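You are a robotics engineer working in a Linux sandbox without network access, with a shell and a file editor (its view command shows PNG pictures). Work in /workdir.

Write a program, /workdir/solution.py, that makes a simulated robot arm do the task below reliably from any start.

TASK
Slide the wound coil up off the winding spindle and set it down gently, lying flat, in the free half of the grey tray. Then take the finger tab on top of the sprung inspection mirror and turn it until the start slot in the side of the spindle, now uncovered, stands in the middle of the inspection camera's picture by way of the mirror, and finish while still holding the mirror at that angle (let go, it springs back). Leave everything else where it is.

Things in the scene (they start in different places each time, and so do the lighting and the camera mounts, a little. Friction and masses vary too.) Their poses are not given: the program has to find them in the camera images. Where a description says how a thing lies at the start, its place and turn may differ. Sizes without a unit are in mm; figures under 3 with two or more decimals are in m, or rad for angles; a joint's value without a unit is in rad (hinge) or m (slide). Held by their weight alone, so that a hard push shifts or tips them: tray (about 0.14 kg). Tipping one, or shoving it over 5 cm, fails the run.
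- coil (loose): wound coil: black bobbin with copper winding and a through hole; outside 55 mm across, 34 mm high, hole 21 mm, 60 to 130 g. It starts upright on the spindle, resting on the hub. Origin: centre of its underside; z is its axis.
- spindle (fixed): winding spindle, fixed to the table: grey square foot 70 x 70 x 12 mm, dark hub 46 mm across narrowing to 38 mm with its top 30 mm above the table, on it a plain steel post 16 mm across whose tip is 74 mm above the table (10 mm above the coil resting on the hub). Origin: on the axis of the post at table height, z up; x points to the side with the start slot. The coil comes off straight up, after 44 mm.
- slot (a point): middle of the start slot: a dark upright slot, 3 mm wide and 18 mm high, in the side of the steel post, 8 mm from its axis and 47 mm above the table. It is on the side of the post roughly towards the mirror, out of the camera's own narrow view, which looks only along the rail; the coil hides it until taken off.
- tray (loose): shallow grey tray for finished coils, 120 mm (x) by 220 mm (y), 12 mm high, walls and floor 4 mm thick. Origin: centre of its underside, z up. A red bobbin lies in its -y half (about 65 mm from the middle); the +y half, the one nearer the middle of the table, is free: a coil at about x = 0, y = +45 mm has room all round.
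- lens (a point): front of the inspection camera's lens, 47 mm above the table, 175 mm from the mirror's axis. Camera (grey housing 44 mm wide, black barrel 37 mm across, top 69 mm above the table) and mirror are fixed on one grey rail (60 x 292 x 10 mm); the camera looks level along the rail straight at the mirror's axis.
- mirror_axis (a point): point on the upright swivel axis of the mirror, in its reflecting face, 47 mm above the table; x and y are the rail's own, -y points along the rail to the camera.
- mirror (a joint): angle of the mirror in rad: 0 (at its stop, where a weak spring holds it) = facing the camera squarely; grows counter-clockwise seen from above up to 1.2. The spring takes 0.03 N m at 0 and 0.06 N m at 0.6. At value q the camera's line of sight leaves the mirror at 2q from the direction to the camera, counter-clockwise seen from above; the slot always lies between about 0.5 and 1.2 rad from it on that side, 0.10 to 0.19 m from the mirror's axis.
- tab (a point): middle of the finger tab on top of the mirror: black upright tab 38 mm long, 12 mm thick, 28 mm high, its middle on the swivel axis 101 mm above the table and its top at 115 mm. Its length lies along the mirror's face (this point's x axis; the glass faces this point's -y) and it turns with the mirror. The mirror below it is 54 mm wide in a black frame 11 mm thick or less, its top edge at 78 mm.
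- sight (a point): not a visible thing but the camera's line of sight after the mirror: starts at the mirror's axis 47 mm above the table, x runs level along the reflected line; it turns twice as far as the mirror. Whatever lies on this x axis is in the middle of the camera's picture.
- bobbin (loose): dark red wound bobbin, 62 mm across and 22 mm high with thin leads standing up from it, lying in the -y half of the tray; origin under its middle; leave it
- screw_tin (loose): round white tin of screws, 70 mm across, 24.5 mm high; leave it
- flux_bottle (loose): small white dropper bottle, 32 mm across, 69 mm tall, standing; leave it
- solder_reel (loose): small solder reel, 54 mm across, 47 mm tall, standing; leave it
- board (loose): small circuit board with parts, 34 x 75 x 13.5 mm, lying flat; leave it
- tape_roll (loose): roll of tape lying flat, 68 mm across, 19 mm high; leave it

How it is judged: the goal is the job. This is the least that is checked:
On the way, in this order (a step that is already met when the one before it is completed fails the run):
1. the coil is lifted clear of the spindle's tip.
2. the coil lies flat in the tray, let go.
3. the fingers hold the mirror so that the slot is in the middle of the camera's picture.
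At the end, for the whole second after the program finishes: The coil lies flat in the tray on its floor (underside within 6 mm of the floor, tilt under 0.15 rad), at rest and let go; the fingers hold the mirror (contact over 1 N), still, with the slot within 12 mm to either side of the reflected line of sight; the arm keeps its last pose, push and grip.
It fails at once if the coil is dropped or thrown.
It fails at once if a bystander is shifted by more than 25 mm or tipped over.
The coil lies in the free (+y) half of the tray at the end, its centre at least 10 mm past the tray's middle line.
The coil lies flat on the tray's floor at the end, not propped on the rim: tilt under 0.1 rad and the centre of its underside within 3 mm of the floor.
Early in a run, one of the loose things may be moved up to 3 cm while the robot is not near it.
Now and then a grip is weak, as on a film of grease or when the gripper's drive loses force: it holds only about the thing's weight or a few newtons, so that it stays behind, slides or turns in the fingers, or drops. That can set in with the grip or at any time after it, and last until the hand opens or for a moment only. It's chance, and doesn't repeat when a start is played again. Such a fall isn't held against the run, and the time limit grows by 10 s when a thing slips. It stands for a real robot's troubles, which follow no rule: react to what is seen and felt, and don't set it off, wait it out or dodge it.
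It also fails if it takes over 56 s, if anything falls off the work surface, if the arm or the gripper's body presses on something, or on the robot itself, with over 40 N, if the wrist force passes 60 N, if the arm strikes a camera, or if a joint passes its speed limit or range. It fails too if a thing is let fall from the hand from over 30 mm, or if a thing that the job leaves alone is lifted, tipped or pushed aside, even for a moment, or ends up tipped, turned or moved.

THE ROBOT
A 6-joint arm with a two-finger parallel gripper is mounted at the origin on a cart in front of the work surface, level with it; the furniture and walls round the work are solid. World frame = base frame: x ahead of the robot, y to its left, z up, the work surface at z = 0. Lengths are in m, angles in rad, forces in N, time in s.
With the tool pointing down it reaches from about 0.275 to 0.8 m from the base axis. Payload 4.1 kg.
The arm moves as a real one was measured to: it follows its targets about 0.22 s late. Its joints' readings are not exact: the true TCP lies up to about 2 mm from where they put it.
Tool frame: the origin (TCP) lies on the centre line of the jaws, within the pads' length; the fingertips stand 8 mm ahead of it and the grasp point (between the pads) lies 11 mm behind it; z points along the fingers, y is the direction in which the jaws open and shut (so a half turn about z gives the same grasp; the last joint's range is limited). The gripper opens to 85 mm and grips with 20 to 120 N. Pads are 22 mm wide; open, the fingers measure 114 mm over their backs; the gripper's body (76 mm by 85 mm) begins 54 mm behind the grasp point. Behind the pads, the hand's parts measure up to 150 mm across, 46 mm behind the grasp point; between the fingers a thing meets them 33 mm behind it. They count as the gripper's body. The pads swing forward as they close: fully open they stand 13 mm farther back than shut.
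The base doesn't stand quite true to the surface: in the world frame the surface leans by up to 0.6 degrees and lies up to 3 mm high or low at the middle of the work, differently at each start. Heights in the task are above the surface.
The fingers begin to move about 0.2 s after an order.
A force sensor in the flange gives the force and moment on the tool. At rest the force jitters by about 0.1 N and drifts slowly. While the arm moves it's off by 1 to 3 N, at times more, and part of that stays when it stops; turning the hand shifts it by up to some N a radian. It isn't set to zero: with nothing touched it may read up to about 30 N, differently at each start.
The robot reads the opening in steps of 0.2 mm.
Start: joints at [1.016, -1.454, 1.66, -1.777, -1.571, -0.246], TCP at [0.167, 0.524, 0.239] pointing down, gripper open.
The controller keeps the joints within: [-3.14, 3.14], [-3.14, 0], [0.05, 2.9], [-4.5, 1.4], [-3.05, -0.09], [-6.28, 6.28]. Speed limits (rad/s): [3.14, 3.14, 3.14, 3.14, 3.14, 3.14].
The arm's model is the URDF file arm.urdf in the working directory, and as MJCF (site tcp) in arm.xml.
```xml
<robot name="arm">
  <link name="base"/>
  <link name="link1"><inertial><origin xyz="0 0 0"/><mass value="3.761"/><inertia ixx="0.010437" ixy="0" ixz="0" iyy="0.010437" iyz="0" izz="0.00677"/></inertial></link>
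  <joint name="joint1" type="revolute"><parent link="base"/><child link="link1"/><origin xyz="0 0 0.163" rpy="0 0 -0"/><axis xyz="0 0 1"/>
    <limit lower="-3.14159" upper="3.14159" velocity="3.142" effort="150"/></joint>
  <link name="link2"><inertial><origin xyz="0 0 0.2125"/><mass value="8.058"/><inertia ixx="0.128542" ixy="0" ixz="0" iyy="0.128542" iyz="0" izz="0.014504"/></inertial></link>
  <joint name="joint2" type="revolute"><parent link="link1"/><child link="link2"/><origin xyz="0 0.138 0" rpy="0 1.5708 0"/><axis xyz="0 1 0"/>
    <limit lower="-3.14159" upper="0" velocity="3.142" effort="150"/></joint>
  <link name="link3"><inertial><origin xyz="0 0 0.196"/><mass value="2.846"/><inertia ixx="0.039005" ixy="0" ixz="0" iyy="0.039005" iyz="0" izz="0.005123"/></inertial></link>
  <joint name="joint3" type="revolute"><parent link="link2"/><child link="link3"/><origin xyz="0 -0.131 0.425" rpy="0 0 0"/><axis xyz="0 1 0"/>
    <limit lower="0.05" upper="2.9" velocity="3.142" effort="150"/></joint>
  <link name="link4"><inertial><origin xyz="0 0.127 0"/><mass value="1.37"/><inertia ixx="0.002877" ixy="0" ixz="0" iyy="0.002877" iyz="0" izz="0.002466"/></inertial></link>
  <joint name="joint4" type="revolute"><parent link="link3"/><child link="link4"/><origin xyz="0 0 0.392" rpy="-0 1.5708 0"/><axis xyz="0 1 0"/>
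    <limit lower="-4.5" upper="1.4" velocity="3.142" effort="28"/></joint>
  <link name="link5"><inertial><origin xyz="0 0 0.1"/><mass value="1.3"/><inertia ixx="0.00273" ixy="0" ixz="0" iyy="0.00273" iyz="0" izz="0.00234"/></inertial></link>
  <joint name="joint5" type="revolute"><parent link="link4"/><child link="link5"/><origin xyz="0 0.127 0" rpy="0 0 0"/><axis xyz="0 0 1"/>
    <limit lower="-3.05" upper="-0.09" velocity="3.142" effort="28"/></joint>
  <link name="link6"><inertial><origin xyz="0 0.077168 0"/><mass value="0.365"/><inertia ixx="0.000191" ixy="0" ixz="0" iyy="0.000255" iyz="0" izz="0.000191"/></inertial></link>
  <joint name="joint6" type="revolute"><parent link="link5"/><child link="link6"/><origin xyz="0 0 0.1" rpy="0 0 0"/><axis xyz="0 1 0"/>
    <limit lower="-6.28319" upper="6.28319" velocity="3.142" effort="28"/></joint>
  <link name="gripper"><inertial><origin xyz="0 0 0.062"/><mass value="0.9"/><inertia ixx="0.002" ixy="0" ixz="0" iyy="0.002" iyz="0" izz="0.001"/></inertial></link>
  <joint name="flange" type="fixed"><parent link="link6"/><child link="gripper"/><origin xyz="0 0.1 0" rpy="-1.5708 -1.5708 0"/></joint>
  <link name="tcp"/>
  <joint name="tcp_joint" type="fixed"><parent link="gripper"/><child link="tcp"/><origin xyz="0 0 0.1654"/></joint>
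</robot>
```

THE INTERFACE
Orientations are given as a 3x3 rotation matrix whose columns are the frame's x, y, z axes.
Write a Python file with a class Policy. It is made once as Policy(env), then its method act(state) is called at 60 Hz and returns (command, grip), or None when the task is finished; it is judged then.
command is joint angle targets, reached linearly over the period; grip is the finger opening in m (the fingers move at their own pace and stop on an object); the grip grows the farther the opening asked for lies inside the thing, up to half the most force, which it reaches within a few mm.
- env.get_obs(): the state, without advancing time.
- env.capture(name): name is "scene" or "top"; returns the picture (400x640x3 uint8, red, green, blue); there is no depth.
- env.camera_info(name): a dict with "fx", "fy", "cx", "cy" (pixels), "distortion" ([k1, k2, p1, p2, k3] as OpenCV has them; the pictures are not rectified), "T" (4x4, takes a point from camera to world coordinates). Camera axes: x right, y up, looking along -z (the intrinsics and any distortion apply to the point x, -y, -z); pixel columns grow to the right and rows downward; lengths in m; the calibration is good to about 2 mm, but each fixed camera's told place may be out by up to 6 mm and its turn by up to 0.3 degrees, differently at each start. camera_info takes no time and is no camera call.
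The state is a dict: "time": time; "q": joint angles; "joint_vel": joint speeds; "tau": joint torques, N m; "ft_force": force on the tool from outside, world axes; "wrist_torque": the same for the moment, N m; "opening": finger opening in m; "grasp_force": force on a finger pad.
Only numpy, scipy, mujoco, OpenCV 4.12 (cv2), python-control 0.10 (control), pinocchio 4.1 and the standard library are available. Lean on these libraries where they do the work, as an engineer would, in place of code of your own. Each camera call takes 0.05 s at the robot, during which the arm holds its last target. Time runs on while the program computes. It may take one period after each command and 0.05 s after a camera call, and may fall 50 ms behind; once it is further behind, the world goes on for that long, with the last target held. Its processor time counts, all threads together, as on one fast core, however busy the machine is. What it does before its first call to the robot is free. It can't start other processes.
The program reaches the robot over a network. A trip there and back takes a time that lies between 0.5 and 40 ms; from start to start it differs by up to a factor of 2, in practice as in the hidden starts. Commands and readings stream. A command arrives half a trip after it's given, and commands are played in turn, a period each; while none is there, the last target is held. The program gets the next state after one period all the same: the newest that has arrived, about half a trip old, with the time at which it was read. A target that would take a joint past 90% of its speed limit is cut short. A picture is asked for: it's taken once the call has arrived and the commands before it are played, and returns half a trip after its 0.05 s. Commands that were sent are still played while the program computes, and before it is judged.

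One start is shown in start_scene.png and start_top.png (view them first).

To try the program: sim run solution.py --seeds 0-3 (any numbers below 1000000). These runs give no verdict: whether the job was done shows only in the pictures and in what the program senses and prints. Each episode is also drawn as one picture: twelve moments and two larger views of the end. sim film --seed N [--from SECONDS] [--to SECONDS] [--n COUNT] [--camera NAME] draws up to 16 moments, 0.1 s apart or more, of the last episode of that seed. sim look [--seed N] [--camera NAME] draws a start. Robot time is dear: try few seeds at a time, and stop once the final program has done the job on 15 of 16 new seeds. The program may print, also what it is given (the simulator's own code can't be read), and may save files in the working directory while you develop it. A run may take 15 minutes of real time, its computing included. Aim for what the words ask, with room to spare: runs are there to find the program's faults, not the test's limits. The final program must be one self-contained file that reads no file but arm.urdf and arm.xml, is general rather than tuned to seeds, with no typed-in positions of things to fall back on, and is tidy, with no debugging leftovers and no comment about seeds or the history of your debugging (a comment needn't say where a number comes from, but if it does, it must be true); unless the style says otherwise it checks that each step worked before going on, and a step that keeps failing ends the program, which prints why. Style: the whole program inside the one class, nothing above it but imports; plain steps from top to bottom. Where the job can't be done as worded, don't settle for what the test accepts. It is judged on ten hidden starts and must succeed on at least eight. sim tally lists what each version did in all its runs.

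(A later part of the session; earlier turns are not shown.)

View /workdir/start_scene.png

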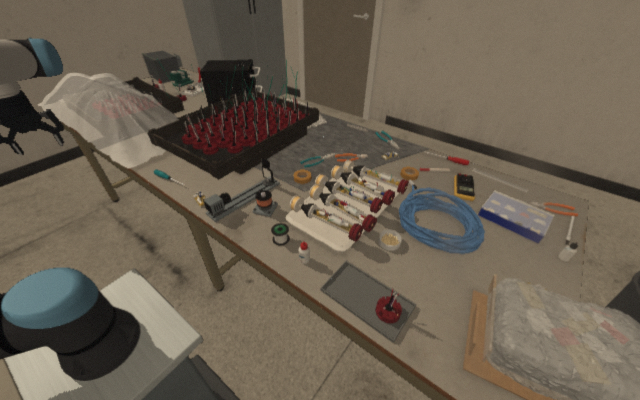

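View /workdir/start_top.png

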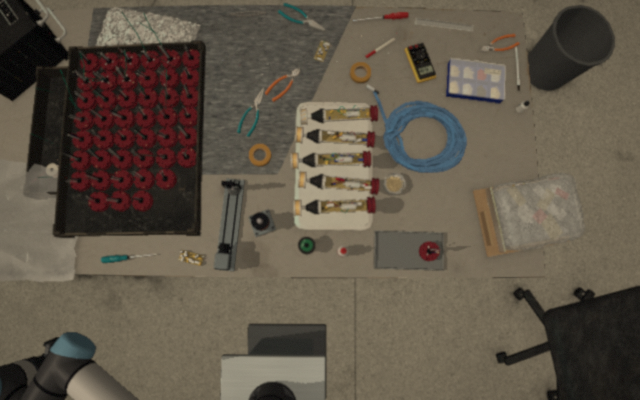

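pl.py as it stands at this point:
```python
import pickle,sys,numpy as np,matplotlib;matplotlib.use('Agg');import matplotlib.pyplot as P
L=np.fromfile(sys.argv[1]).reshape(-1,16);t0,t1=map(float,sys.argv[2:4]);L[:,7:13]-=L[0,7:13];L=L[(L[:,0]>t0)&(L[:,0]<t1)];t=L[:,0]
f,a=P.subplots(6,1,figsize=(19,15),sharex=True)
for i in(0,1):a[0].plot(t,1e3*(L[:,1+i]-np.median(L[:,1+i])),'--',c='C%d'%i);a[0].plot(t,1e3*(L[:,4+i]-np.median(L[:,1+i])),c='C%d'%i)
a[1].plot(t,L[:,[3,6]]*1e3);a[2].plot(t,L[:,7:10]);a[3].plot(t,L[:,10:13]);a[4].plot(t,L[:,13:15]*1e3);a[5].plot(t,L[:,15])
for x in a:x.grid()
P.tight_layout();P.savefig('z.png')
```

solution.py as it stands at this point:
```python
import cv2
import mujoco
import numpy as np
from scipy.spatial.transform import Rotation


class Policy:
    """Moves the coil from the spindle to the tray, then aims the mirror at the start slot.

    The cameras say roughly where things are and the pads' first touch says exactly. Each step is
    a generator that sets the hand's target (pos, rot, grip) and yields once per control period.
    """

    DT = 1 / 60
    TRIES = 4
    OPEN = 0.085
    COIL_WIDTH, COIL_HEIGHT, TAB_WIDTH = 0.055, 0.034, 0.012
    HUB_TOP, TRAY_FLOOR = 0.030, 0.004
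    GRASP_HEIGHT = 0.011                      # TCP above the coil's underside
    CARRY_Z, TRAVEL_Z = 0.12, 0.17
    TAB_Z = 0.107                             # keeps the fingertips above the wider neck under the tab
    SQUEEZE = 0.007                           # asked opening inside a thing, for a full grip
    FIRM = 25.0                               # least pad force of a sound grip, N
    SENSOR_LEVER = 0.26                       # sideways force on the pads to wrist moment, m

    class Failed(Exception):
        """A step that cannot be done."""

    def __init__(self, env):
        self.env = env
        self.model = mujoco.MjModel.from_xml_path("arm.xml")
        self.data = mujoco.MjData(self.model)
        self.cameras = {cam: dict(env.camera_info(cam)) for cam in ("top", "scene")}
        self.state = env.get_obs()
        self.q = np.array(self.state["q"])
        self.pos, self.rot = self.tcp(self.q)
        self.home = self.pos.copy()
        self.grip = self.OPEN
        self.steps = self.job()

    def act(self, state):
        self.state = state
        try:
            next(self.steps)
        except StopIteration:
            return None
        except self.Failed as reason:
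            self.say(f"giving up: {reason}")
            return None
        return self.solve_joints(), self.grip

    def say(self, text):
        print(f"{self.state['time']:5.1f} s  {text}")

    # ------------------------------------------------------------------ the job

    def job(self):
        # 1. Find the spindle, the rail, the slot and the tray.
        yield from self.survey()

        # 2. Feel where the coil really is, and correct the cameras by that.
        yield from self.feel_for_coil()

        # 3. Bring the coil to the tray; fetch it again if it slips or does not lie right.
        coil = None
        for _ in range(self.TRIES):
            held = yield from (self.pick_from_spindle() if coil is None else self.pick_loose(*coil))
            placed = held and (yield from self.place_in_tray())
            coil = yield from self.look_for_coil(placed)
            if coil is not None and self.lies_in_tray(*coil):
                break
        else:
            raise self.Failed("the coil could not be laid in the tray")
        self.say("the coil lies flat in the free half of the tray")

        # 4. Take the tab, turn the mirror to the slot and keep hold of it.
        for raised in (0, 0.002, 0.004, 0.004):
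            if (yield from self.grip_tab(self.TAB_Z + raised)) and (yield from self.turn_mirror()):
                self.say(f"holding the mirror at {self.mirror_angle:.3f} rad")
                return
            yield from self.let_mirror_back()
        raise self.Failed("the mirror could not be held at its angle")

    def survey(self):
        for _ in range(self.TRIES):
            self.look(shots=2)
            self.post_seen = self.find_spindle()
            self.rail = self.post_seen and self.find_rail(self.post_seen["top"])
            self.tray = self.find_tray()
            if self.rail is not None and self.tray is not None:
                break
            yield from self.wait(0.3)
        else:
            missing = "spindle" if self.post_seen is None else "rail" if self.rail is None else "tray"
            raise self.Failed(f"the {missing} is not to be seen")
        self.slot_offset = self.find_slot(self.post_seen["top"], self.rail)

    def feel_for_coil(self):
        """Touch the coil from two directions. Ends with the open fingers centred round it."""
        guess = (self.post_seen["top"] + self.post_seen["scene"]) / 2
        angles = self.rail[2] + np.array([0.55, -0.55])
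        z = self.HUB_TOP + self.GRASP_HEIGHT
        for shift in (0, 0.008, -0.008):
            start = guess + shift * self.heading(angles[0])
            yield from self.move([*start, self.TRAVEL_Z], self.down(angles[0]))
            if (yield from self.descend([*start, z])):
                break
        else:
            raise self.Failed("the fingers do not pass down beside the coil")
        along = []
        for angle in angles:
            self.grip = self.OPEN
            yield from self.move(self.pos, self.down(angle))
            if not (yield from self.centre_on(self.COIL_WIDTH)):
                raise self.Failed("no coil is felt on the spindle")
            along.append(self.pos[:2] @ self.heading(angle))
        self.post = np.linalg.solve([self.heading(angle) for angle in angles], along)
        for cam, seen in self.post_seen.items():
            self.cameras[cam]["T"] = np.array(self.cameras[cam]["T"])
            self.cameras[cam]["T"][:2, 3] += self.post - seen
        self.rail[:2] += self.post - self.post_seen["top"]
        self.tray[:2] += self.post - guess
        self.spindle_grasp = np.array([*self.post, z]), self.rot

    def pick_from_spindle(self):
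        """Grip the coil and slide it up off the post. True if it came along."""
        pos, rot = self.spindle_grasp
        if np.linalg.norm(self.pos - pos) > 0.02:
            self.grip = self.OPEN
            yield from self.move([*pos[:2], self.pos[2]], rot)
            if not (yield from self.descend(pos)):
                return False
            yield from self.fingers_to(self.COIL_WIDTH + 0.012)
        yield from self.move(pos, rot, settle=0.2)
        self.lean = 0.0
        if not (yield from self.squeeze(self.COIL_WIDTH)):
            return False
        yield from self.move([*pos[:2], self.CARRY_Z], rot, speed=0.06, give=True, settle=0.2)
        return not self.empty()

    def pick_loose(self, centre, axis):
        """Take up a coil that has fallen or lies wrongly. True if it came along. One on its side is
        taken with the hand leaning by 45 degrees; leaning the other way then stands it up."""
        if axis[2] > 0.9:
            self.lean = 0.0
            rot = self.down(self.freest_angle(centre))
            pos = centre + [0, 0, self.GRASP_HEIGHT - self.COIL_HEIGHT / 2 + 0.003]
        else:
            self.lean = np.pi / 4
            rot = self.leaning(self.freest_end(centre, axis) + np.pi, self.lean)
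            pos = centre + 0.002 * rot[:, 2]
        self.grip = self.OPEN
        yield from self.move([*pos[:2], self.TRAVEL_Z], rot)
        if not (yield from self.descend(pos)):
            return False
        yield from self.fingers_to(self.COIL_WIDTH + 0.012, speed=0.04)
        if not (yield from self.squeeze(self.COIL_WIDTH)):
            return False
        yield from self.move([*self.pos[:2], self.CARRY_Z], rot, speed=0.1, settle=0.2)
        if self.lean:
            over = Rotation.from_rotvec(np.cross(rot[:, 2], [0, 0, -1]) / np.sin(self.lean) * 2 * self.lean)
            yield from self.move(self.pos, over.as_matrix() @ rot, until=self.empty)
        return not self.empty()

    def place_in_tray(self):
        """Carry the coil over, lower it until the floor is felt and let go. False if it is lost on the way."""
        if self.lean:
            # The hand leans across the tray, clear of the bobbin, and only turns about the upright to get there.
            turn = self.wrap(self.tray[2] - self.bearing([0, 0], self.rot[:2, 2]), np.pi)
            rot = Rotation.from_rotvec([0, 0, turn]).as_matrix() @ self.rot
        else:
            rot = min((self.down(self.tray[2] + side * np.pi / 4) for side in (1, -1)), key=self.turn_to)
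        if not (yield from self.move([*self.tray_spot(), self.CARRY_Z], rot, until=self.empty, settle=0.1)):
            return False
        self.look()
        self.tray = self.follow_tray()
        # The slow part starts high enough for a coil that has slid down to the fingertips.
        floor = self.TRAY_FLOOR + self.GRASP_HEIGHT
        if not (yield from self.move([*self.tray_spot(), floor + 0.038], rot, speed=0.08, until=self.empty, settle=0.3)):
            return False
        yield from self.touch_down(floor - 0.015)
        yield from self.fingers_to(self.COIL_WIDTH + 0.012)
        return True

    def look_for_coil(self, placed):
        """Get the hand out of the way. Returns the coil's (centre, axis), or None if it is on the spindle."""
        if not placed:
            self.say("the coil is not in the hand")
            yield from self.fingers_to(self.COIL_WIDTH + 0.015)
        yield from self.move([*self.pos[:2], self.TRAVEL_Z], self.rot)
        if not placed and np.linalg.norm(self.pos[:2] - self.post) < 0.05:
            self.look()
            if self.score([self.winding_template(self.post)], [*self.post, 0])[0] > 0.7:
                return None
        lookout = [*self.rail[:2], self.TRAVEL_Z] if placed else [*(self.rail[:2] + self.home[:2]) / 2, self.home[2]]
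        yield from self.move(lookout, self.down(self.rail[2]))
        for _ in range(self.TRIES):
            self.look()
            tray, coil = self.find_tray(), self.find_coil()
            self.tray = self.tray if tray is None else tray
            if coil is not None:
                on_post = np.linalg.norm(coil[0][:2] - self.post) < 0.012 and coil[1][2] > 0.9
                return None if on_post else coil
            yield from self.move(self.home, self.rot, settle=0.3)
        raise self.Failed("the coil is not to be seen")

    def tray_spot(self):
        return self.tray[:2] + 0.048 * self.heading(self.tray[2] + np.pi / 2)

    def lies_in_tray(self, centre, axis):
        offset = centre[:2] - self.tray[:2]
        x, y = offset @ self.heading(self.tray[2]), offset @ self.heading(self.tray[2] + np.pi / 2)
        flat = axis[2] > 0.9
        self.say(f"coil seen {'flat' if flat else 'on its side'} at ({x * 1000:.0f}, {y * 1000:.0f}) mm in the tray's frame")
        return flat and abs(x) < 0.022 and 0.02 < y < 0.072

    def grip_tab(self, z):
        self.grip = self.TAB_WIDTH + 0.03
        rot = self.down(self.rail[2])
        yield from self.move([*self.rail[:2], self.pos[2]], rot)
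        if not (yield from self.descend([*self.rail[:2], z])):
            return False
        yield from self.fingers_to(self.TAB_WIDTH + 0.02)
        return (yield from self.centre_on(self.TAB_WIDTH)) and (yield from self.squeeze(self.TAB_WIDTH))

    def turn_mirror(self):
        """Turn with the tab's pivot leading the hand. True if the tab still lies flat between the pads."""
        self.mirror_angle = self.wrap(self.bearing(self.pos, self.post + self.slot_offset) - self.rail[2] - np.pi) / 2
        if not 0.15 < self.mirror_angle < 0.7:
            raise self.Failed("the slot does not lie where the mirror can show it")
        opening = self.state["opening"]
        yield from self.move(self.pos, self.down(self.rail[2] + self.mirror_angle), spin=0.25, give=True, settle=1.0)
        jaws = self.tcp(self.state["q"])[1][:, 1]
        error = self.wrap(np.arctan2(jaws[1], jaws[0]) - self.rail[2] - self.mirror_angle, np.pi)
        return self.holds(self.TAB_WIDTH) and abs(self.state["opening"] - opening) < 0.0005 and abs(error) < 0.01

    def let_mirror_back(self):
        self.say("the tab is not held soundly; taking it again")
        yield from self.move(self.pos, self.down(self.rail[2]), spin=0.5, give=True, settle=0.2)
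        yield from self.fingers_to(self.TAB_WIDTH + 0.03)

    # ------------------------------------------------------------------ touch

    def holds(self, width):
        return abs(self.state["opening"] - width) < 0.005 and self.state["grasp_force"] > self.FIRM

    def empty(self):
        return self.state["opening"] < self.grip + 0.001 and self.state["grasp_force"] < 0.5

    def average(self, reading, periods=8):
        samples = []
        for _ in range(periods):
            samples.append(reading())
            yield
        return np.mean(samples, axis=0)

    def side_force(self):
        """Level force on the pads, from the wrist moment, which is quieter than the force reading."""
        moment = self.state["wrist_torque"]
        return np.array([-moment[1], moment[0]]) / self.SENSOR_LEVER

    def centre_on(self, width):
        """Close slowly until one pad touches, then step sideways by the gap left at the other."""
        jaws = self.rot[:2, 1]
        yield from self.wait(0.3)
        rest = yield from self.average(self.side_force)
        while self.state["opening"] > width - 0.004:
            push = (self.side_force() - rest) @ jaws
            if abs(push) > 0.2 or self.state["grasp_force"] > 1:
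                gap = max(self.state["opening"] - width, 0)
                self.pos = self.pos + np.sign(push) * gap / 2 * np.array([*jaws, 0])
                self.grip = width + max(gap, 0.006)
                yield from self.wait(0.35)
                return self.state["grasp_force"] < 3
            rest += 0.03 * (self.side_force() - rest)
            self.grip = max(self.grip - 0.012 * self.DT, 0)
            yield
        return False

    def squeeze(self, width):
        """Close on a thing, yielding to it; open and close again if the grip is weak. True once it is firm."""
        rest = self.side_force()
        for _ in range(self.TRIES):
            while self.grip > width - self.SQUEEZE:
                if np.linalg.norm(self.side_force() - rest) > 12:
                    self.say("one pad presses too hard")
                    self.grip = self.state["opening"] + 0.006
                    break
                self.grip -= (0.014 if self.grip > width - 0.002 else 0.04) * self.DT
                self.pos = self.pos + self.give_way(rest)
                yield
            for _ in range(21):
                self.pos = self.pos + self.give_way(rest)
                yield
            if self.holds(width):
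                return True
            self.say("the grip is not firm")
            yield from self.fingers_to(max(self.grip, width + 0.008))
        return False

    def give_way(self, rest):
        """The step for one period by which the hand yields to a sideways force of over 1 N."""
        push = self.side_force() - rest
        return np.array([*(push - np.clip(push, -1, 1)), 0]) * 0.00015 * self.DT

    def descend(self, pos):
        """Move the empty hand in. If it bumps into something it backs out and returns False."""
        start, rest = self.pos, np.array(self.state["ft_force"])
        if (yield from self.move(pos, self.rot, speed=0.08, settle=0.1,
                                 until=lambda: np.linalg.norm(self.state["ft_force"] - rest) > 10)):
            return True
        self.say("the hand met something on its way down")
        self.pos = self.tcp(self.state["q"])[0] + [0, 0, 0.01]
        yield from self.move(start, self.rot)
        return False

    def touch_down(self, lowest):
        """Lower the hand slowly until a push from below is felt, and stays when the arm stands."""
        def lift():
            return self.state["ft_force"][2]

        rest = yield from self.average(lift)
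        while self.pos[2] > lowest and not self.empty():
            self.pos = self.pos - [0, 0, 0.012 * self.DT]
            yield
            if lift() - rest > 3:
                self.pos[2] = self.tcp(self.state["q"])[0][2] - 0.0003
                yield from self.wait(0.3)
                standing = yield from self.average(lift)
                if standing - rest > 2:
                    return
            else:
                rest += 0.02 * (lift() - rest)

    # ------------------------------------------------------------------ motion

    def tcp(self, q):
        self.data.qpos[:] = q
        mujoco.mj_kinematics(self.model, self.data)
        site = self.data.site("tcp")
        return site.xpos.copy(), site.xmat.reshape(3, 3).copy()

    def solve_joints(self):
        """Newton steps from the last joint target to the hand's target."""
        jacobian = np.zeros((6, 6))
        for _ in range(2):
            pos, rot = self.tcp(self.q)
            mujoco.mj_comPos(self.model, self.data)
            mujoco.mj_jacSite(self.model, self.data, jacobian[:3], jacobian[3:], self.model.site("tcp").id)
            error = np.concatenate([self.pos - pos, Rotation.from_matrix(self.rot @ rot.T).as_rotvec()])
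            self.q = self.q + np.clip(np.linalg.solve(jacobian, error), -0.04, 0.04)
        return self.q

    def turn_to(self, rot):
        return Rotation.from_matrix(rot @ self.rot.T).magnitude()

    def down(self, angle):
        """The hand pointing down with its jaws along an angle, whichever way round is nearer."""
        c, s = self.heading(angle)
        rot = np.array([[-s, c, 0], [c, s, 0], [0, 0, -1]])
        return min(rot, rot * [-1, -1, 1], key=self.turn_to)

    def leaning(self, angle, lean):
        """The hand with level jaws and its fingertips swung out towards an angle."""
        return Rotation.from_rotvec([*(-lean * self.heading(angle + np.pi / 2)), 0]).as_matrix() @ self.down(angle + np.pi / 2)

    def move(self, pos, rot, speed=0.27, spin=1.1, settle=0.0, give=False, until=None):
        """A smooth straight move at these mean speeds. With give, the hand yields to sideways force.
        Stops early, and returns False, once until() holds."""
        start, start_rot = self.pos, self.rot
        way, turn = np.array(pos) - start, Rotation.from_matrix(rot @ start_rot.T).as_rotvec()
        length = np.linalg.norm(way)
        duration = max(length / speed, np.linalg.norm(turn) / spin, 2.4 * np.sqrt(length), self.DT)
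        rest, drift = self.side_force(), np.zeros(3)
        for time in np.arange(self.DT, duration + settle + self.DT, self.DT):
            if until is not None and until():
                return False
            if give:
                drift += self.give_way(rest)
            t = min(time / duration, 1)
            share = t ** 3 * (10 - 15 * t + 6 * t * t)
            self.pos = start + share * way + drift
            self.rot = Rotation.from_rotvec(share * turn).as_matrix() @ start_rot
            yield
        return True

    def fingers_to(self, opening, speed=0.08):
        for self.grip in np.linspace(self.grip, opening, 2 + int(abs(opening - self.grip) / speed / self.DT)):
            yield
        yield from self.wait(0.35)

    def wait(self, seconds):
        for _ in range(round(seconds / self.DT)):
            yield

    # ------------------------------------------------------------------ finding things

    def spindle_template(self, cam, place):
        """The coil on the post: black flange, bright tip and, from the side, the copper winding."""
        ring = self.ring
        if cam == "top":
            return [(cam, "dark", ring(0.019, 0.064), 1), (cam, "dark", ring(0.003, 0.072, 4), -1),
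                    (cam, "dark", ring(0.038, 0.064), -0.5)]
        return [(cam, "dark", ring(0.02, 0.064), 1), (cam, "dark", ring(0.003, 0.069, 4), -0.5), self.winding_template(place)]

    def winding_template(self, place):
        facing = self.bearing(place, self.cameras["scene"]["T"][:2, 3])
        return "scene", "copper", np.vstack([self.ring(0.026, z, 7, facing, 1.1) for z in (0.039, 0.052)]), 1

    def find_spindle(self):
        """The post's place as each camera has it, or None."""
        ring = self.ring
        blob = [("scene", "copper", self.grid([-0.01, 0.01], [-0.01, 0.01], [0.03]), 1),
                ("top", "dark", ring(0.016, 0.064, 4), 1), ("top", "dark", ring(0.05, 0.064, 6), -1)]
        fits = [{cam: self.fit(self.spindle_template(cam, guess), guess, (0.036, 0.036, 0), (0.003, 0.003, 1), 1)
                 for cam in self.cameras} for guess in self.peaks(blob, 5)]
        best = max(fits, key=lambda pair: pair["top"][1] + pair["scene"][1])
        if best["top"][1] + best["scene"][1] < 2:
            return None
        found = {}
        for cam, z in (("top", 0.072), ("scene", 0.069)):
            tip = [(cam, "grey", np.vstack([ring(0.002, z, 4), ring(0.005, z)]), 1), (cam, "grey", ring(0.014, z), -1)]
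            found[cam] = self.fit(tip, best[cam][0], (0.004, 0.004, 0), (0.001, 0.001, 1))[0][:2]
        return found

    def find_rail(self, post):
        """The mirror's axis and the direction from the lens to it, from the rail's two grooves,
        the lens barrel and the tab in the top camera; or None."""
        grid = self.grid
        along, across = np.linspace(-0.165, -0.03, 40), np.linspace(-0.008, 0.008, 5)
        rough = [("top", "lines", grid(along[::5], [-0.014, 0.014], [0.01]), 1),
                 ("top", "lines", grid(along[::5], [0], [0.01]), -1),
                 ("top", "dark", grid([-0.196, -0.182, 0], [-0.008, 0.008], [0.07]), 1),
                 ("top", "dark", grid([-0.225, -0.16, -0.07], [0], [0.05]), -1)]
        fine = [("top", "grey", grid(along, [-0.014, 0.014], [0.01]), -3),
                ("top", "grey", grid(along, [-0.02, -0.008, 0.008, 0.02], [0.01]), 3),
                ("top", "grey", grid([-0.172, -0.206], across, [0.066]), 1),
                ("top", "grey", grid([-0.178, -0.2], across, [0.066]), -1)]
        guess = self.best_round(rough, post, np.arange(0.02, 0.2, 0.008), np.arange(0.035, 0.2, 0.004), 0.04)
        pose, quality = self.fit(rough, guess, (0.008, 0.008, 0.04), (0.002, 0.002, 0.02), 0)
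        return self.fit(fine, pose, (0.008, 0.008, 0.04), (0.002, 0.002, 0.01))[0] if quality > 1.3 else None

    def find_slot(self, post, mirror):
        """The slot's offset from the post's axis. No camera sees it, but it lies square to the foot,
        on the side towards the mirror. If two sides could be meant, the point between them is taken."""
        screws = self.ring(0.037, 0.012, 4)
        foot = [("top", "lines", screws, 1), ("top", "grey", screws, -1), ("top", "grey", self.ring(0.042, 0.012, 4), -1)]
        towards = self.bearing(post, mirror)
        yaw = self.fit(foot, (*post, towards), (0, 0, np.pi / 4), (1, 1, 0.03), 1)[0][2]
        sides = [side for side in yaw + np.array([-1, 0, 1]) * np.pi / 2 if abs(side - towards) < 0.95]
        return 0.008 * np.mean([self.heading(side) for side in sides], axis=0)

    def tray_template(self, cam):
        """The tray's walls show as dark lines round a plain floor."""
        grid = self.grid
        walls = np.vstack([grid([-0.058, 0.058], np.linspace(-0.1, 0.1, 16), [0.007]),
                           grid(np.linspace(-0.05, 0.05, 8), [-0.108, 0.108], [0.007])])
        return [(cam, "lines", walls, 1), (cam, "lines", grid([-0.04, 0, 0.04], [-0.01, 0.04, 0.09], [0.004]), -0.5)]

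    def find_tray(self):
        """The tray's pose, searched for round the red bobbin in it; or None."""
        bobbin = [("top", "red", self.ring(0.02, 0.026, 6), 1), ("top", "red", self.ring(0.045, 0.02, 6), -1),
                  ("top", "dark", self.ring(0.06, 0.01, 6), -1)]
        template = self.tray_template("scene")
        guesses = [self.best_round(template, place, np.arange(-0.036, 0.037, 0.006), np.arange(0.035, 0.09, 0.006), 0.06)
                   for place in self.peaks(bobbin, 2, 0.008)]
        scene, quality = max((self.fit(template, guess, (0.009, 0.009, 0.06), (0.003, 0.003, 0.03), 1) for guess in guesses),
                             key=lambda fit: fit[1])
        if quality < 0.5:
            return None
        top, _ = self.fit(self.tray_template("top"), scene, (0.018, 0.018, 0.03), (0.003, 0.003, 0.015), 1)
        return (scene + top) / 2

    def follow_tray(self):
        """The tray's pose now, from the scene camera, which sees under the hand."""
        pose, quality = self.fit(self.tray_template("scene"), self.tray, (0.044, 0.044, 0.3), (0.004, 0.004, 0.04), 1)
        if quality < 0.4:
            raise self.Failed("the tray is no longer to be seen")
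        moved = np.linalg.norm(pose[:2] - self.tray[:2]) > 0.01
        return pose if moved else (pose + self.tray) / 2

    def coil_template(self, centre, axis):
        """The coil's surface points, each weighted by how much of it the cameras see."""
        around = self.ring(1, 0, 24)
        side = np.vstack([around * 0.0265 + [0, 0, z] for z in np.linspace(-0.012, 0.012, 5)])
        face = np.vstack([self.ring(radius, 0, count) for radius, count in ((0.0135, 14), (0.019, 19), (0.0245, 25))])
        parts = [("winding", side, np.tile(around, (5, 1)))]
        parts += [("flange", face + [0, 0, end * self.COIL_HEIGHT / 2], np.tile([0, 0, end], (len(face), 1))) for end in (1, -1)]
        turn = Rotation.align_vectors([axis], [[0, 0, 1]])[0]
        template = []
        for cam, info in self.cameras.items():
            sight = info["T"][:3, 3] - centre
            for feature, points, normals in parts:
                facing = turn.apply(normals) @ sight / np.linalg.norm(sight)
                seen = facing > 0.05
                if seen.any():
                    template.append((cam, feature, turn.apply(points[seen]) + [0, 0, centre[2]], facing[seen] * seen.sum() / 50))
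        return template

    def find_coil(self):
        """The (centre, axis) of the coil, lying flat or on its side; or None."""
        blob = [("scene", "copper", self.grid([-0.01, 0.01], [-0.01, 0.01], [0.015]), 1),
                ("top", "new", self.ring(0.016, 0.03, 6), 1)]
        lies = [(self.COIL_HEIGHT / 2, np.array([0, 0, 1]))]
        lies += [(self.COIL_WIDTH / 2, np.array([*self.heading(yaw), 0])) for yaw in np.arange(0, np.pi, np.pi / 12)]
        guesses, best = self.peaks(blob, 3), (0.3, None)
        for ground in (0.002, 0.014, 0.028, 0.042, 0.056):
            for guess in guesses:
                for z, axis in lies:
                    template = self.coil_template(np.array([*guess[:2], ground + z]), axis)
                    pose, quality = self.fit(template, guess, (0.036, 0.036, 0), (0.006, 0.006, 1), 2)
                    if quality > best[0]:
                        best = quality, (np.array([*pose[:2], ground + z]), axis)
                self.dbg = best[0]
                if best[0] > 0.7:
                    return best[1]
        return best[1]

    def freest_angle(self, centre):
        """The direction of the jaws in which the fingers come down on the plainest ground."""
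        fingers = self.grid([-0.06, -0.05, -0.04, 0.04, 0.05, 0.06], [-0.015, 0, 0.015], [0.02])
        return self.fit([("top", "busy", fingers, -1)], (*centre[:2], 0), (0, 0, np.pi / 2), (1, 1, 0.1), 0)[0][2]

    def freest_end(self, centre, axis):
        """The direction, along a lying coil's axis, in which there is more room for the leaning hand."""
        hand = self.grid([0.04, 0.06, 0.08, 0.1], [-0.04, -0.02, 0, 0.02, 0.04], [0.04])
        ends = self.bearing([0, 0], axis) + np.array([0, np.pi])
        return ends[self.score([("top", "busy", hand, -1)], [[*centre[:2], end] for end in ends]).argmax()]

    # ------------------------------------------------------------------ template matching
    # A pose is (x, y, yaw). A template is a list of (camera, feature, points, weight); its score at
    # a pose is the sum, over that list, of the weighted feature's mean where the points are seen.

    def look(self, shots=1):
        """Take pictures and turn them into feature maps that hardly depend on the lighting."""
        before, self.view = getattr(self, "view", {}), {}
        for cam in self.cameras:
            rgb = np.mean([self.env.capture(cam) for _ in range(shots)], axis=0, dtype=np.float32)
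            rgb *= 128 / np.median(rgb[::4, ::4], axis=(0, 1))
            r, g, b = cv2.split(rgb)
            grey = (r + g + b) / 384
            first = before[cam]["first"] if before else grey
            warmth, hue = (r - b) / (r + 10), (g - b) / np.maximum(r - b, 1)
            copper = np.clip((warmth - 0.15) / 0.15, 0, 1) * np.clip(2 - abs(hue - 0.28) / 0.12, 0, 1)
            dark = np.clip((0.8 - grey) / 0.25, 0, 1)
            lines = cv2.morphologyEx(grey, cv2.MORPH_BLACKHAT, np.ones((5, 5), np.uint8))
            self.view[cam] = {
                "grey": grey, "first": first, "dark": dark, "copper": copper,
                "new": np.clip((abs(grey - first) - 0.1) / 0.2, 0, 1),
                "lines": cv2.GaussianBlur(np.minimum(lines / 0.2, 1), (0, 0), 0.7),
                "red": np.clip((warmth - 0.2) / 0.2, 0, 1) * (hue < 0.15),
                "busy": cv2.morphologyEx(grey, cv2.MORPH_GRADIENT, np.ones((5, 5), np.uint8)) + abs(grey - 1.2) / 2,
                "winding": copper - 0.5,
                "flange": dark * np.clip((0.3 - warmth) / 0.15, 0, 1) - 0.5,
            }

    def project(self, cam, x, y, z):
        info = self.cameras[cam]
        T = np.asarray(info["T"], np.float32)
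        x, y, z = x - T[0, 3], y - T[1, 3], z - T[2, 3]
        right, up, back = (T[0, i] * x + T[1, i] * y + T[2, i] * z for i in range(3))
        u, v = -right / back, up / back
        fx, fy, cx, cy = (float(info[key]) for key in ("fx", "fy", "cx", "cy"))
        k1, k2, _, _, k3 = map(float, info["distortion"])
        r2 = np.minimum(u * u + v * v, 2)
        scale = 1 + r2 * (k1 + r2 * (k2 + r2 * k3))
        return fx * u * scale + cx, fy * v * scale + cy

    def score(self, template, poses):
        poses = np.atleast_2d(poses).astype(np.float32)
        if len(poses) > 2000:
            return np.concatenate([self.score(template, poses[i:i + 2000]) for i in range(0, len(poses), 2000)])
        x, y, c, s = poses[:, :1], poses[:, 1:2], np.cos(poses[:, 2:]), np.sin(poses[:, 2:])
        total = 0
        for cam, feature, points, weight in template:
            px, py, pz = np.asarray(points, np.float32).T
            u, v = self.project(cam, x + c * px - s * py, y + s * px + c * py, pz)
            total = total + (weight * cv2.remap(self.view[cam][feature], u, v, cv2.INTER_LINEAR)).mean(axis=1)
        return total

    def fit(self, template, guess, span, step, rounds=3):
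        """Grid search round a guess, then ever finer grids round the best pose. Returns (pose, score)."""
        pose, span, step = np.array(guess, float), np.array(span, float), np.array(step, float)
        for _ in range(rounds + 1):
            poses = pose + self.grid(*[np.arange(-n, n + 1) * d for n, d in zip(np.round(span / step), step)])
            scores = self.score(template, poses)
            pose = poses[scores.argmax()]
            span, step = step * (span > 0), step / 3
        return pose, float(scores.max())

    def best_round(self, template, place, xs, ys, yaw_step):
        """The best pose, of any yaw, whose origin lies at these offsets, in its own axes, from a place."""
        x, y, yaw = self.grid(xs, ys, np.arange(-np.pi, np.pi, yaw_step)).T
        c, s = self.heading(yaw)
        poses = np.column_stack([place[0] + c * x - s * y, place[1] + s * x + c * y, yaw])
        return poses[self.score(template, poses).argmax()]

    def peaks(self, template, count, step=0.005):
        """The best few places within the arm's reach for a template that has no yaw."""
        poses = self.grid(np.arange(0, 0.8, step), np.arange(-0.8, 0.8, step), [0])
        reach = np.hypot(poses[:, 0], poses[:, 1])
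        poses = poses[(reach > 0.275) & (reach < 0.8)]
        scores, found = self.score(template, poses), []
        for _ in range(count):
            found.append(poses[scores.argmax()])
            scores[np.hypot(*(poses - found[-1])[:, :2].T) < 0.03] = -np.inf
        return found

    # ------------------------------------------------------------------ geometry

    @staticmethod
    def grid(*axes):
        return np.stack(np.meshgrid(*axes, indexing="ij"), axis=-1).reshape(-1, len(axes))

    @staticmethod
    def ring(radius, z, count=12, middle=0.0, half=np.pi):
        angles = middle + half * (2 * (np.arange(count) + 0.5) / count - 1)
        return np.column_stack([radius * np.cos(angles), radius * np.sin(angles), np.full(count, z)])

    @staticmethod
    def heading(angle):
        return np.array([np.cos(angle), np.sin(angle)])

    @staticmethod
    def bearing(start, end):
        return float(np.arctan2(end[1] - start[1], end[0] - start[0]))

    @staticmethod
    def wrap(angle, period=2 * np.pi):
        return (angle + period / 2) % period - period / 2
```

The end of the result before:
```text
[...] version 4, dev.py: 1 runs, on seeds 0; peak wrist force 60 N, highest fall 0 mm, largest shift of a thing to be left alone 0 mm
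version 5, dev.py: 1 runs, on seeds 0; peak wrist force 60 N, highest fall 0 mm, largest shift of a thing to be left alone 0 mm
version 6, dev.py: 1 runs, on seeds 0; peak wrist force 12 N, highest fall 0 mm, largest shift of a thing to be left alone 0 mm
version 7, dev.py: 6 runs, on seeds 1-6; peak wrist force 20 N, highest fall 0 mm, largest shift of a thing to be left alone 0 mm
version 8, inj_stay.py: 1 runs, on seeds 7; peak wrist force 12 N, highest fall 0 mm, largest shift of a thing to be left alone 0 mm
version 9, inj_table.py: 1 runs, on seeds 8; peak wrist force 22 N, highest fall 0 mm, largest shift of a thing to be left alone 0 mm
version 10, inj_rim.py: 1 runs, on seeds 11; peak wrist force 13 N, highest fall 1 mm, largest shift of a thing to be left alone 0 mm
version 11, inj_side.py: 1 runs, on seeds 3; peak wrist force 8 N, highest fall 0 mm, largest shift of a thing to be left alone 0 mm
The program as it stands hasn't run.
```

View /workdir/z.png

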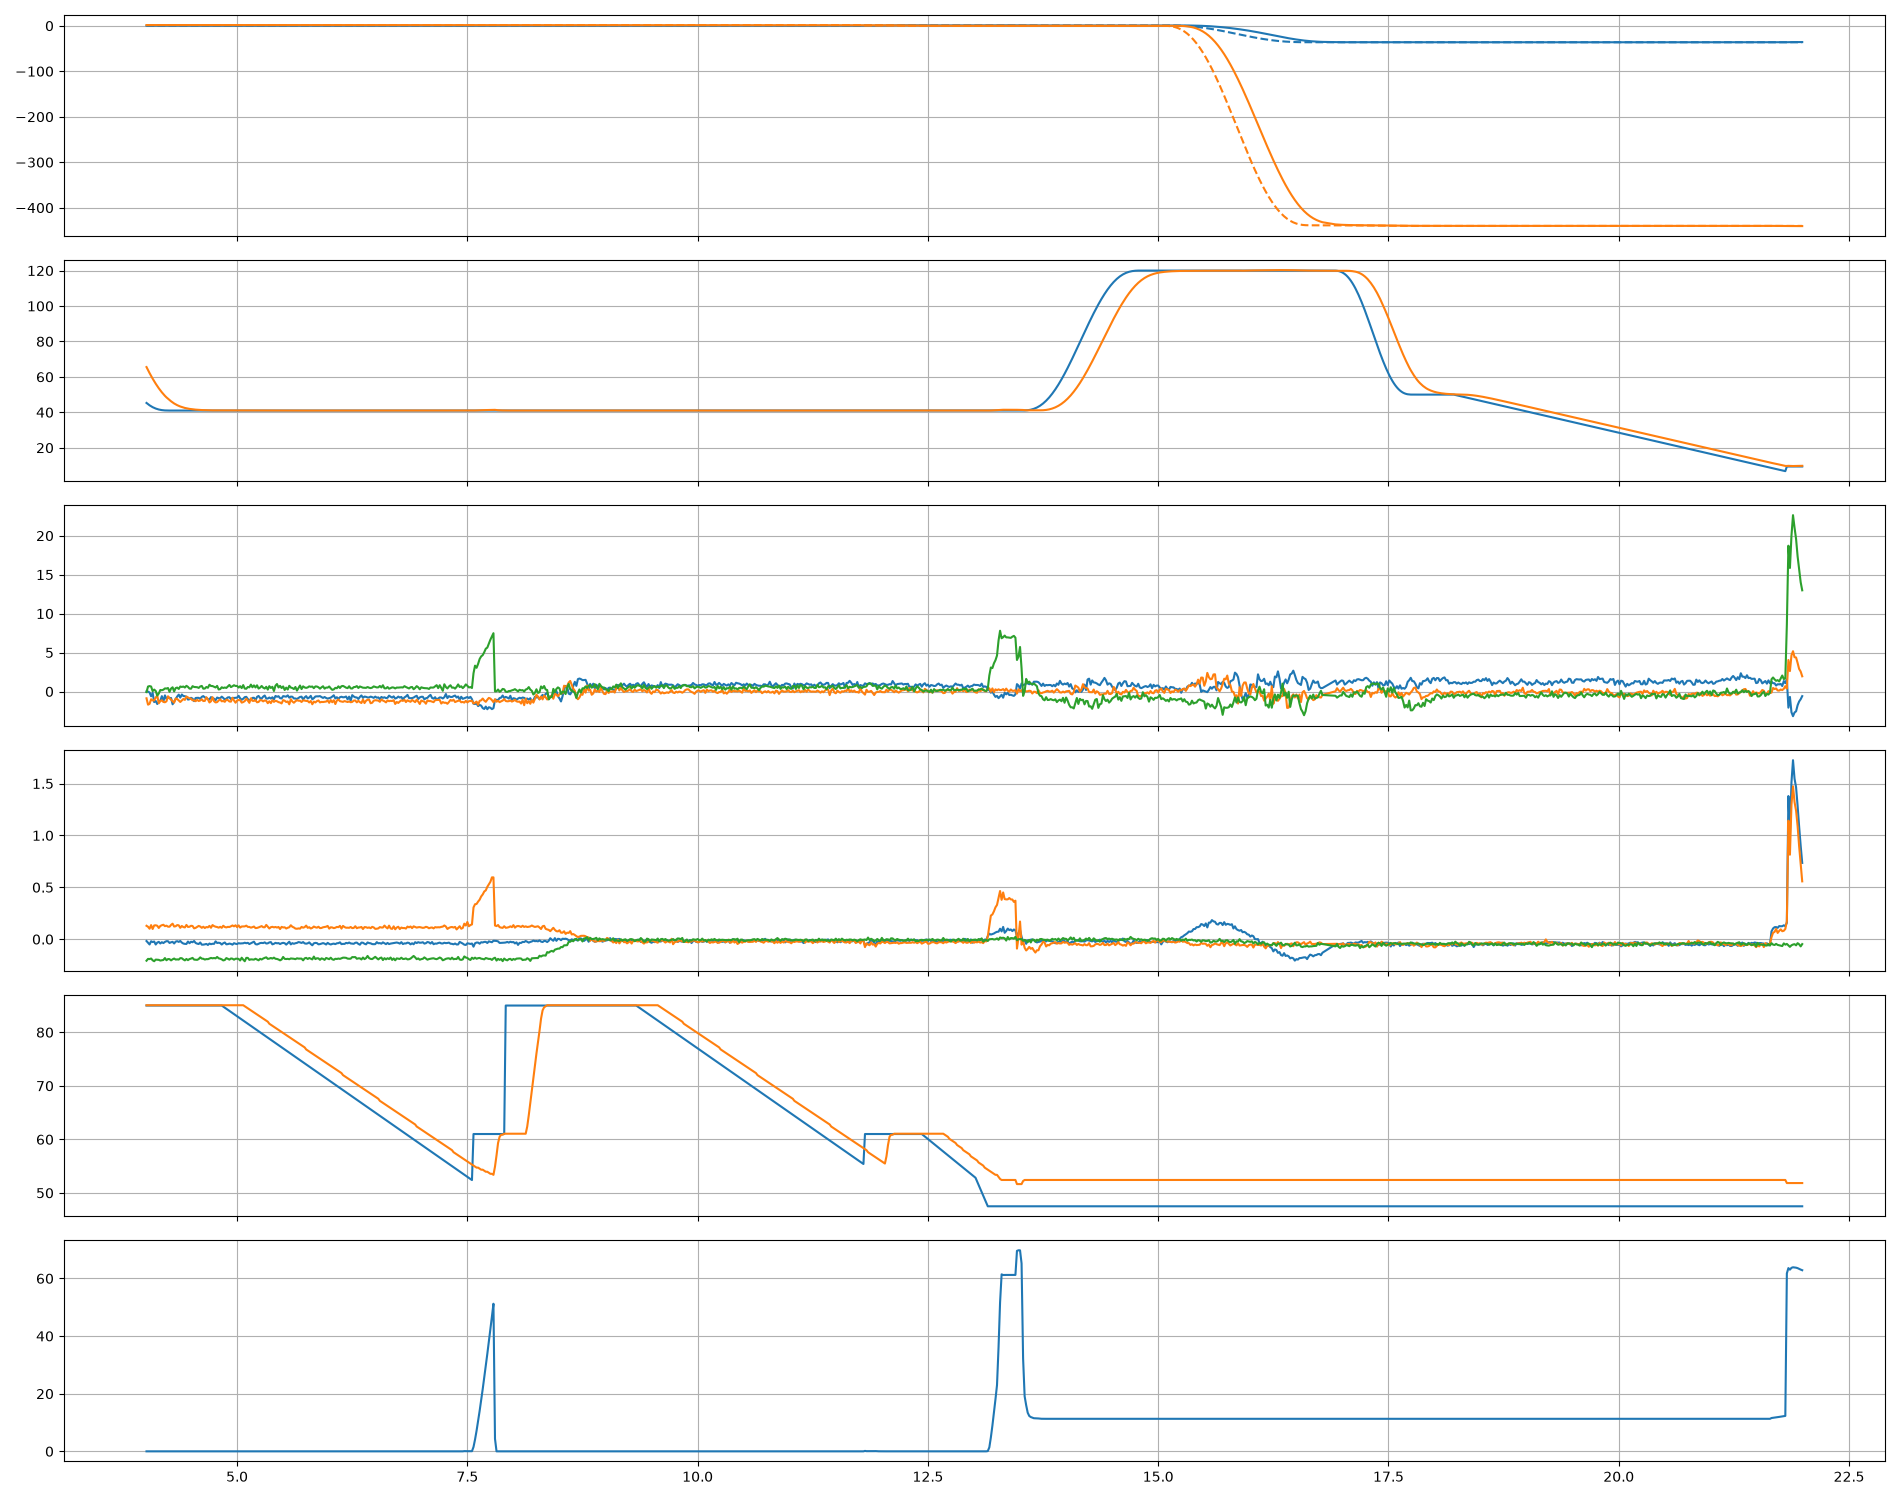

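```bash
cd /workdir; python3 - <<'E'
s=open('solution.py').read()
def rep(a,b):
    global s
    assert s.count(a)==1,a
    s=s.replace(a,b)
def between(a,b,new):
    global s
    i=s.index(a);j=s.index(b,i);s=s[:i]+new+s[j:]
between("        yield from self.move(pos, rot, settle=0.2)\n        self.lean","    def pick_loose",'''        yield from self.move(pos, rot, settle=0.2)
        self.lean = 0.0

        def weak_on_post():
            return not self.holds(self.COIL_WIDTH) and self.pos[2] < pos[2] + 0.04

        for _ in range(self.TRIES):
            if not (yield from self.squeeze(self.COIL_WIDTH)):
                return False
            if (yield from self.move([*pos[:2], self.CARRY_Z], rot, speed=0.06, give=True, settle=0.2, until=weak_on_post)):
                return not self.empty()
            self.say("the grip has gone weak; setting the coil back to grip it again")
            yield from self.wait(0.3)
            yield from self.touch_down(pos[2])
            yield from self.fingers_to(self.COIL_WIDTH + 0.008)
            if not (yield from self.descend(pos)):
                return False
        return False

''')
between("    def descend","    # ------------------------------------------------------------------ motion",'''    def descend(self, pos):
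        """Lower the empty hand, slowly at the end. If it meets something it backs out and returns False."""
        start = self.pos
        yield from self.move([*pos[:2], min(start[2], pos[2] + 0.026)], self.rot, speed=0.12, settle=0.2)
        if not (yield from self.touch_down(pos[2], speed=0.022, force=5)):
            return True
        self.say("the hand met something on its way down")
        yield from self.move(start, self.rot)
        return False

    def touch_down(self, lowest, speed=0.012, force=3):
        """Lower the hand, at most to a height. True if a push from below stops it and stays once the arm stands."""
        def push():
            return self.state["ft_force"][2]

        rest = yield from self.average(push)
        while self.pos[2] > lowest:
            self.pos = np.array([*self.pos[:2], max(self.pos[2] - speed * self.DT, lowest)])
            yield
            if push() - rest > force:
                self.pos[2] = self.tcp(self.state["q"])[0][2] - 0.0003
                yield from self.wait(0.3)
                if (yield from self.average(push)) - rest > 2:
                    return True
            else:
                rest += 0.02 * (push() - rest)
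        return False

''')
rep('''                return True
            self.say("the grip is not firm")''','''                return True
            if self.empty():
                return False
            self.say("the grip is not firm")''')
rep('''        yield from self.touch_down(floor - 0.015)
''','''        if not (yield from self.touch_down(floor - 0.015)):
            self.say("the tray's floor was not felt")
''')
rep('''            tray, coil = self.find_tray(), self.find_coil()
            self.tray = self.tray if tray is None else tray
''','''            self.tray, coil = self.follow_tray(), self.find_coil()
''')
rep('''from the scene camera, which sees under the hand."""''','''from the scene camera, which sees under the hand; the last one if it is hidden."""''')
rep('''            raise self.Failed("the tray is no longer to be seen")''','''            return self.tray''')
rep("side * np.pi / 4) for side","side * 0.65) for side")
rep("                self.dbg = best[0]\n","")
rep('''before, self.view = getattr(self, "view", {}), {}''','''before, self.view = self.view, {}''')
rep('''        self.steps = self.job()''','''        self.lean = 0.0
        self.view = {}
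        self.steps = self.job()''')
rep('''            self.tray = self.find_tray()
            if self.rail''','''            self.tray = self.find_tray()
            if self.rail''')
open('solution.py','w').write(s)
E
cat > inj2.txt <<'E'

Dev = Policy
class Policy(Dev):
    n=0;m=0
    def act(s,st):
        st=dict(st)
        if s.n==0 and .06<s.pos[2]<.08 and st['grasp_force']>40: s.n=1
        if s.m==0 and st['opening']<.013 and st['grasp_force']>40 and hasattr(s,'mirror_angle'): s.m=1
        if s.n==1 or s.m==1:
            if st['grasp_force']==0:
                s.n=2
                if s.m==1:s.m=2
            st['grasp_force']=min(st['grasp_force'],8)
        return super().act(st)
E
cat solution.py tail.txt inj2.txt > inj_weak.py; sim run inj_weak.py --seeds 9;  python3 pl.py $(ls -t data/log_* | head -1) 0 99
```

View /workdir/z.png

```text
seed 9: ran (49.66 s, 0.11 s of it while the program computed)
  peaks (forces smoothed over 0.04 s; joint_speed as a share of its limit): {'wrist_N': 12.33, 'joint_speed': 0.58}
  printed:
     13.5 s  the grip has gone weak; setting the coil back to grip it again
    tray [ 0.537 -0.44   0.083] [ 0.537 -0.442  0.077]
    tray [ 0.537 -0.442  0.077] [ 0.537 -0.442  0.083]
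    coil (array([ 0.53333333, -0.39466667,  0.019     ]), array([0, 0, 1])) 0
     29.5 s  coil seen flat at (0, 48) mm in the tray's frame
     29.5 s  the coil lies flat in the free half of the tray
     38.5 s  the tab is not held soundly; taking it again
     48.1 s  holding the mirror at 0.544 rad
    15829739 post err {'top': array([7.3, 4.5]), 'scene': array([-0.7,  8.6])} tab [3.9 0.3] 0.010368 59.5
seed 9 drawn, picture: /workdir/pics/film_29_9.png
1 run
```

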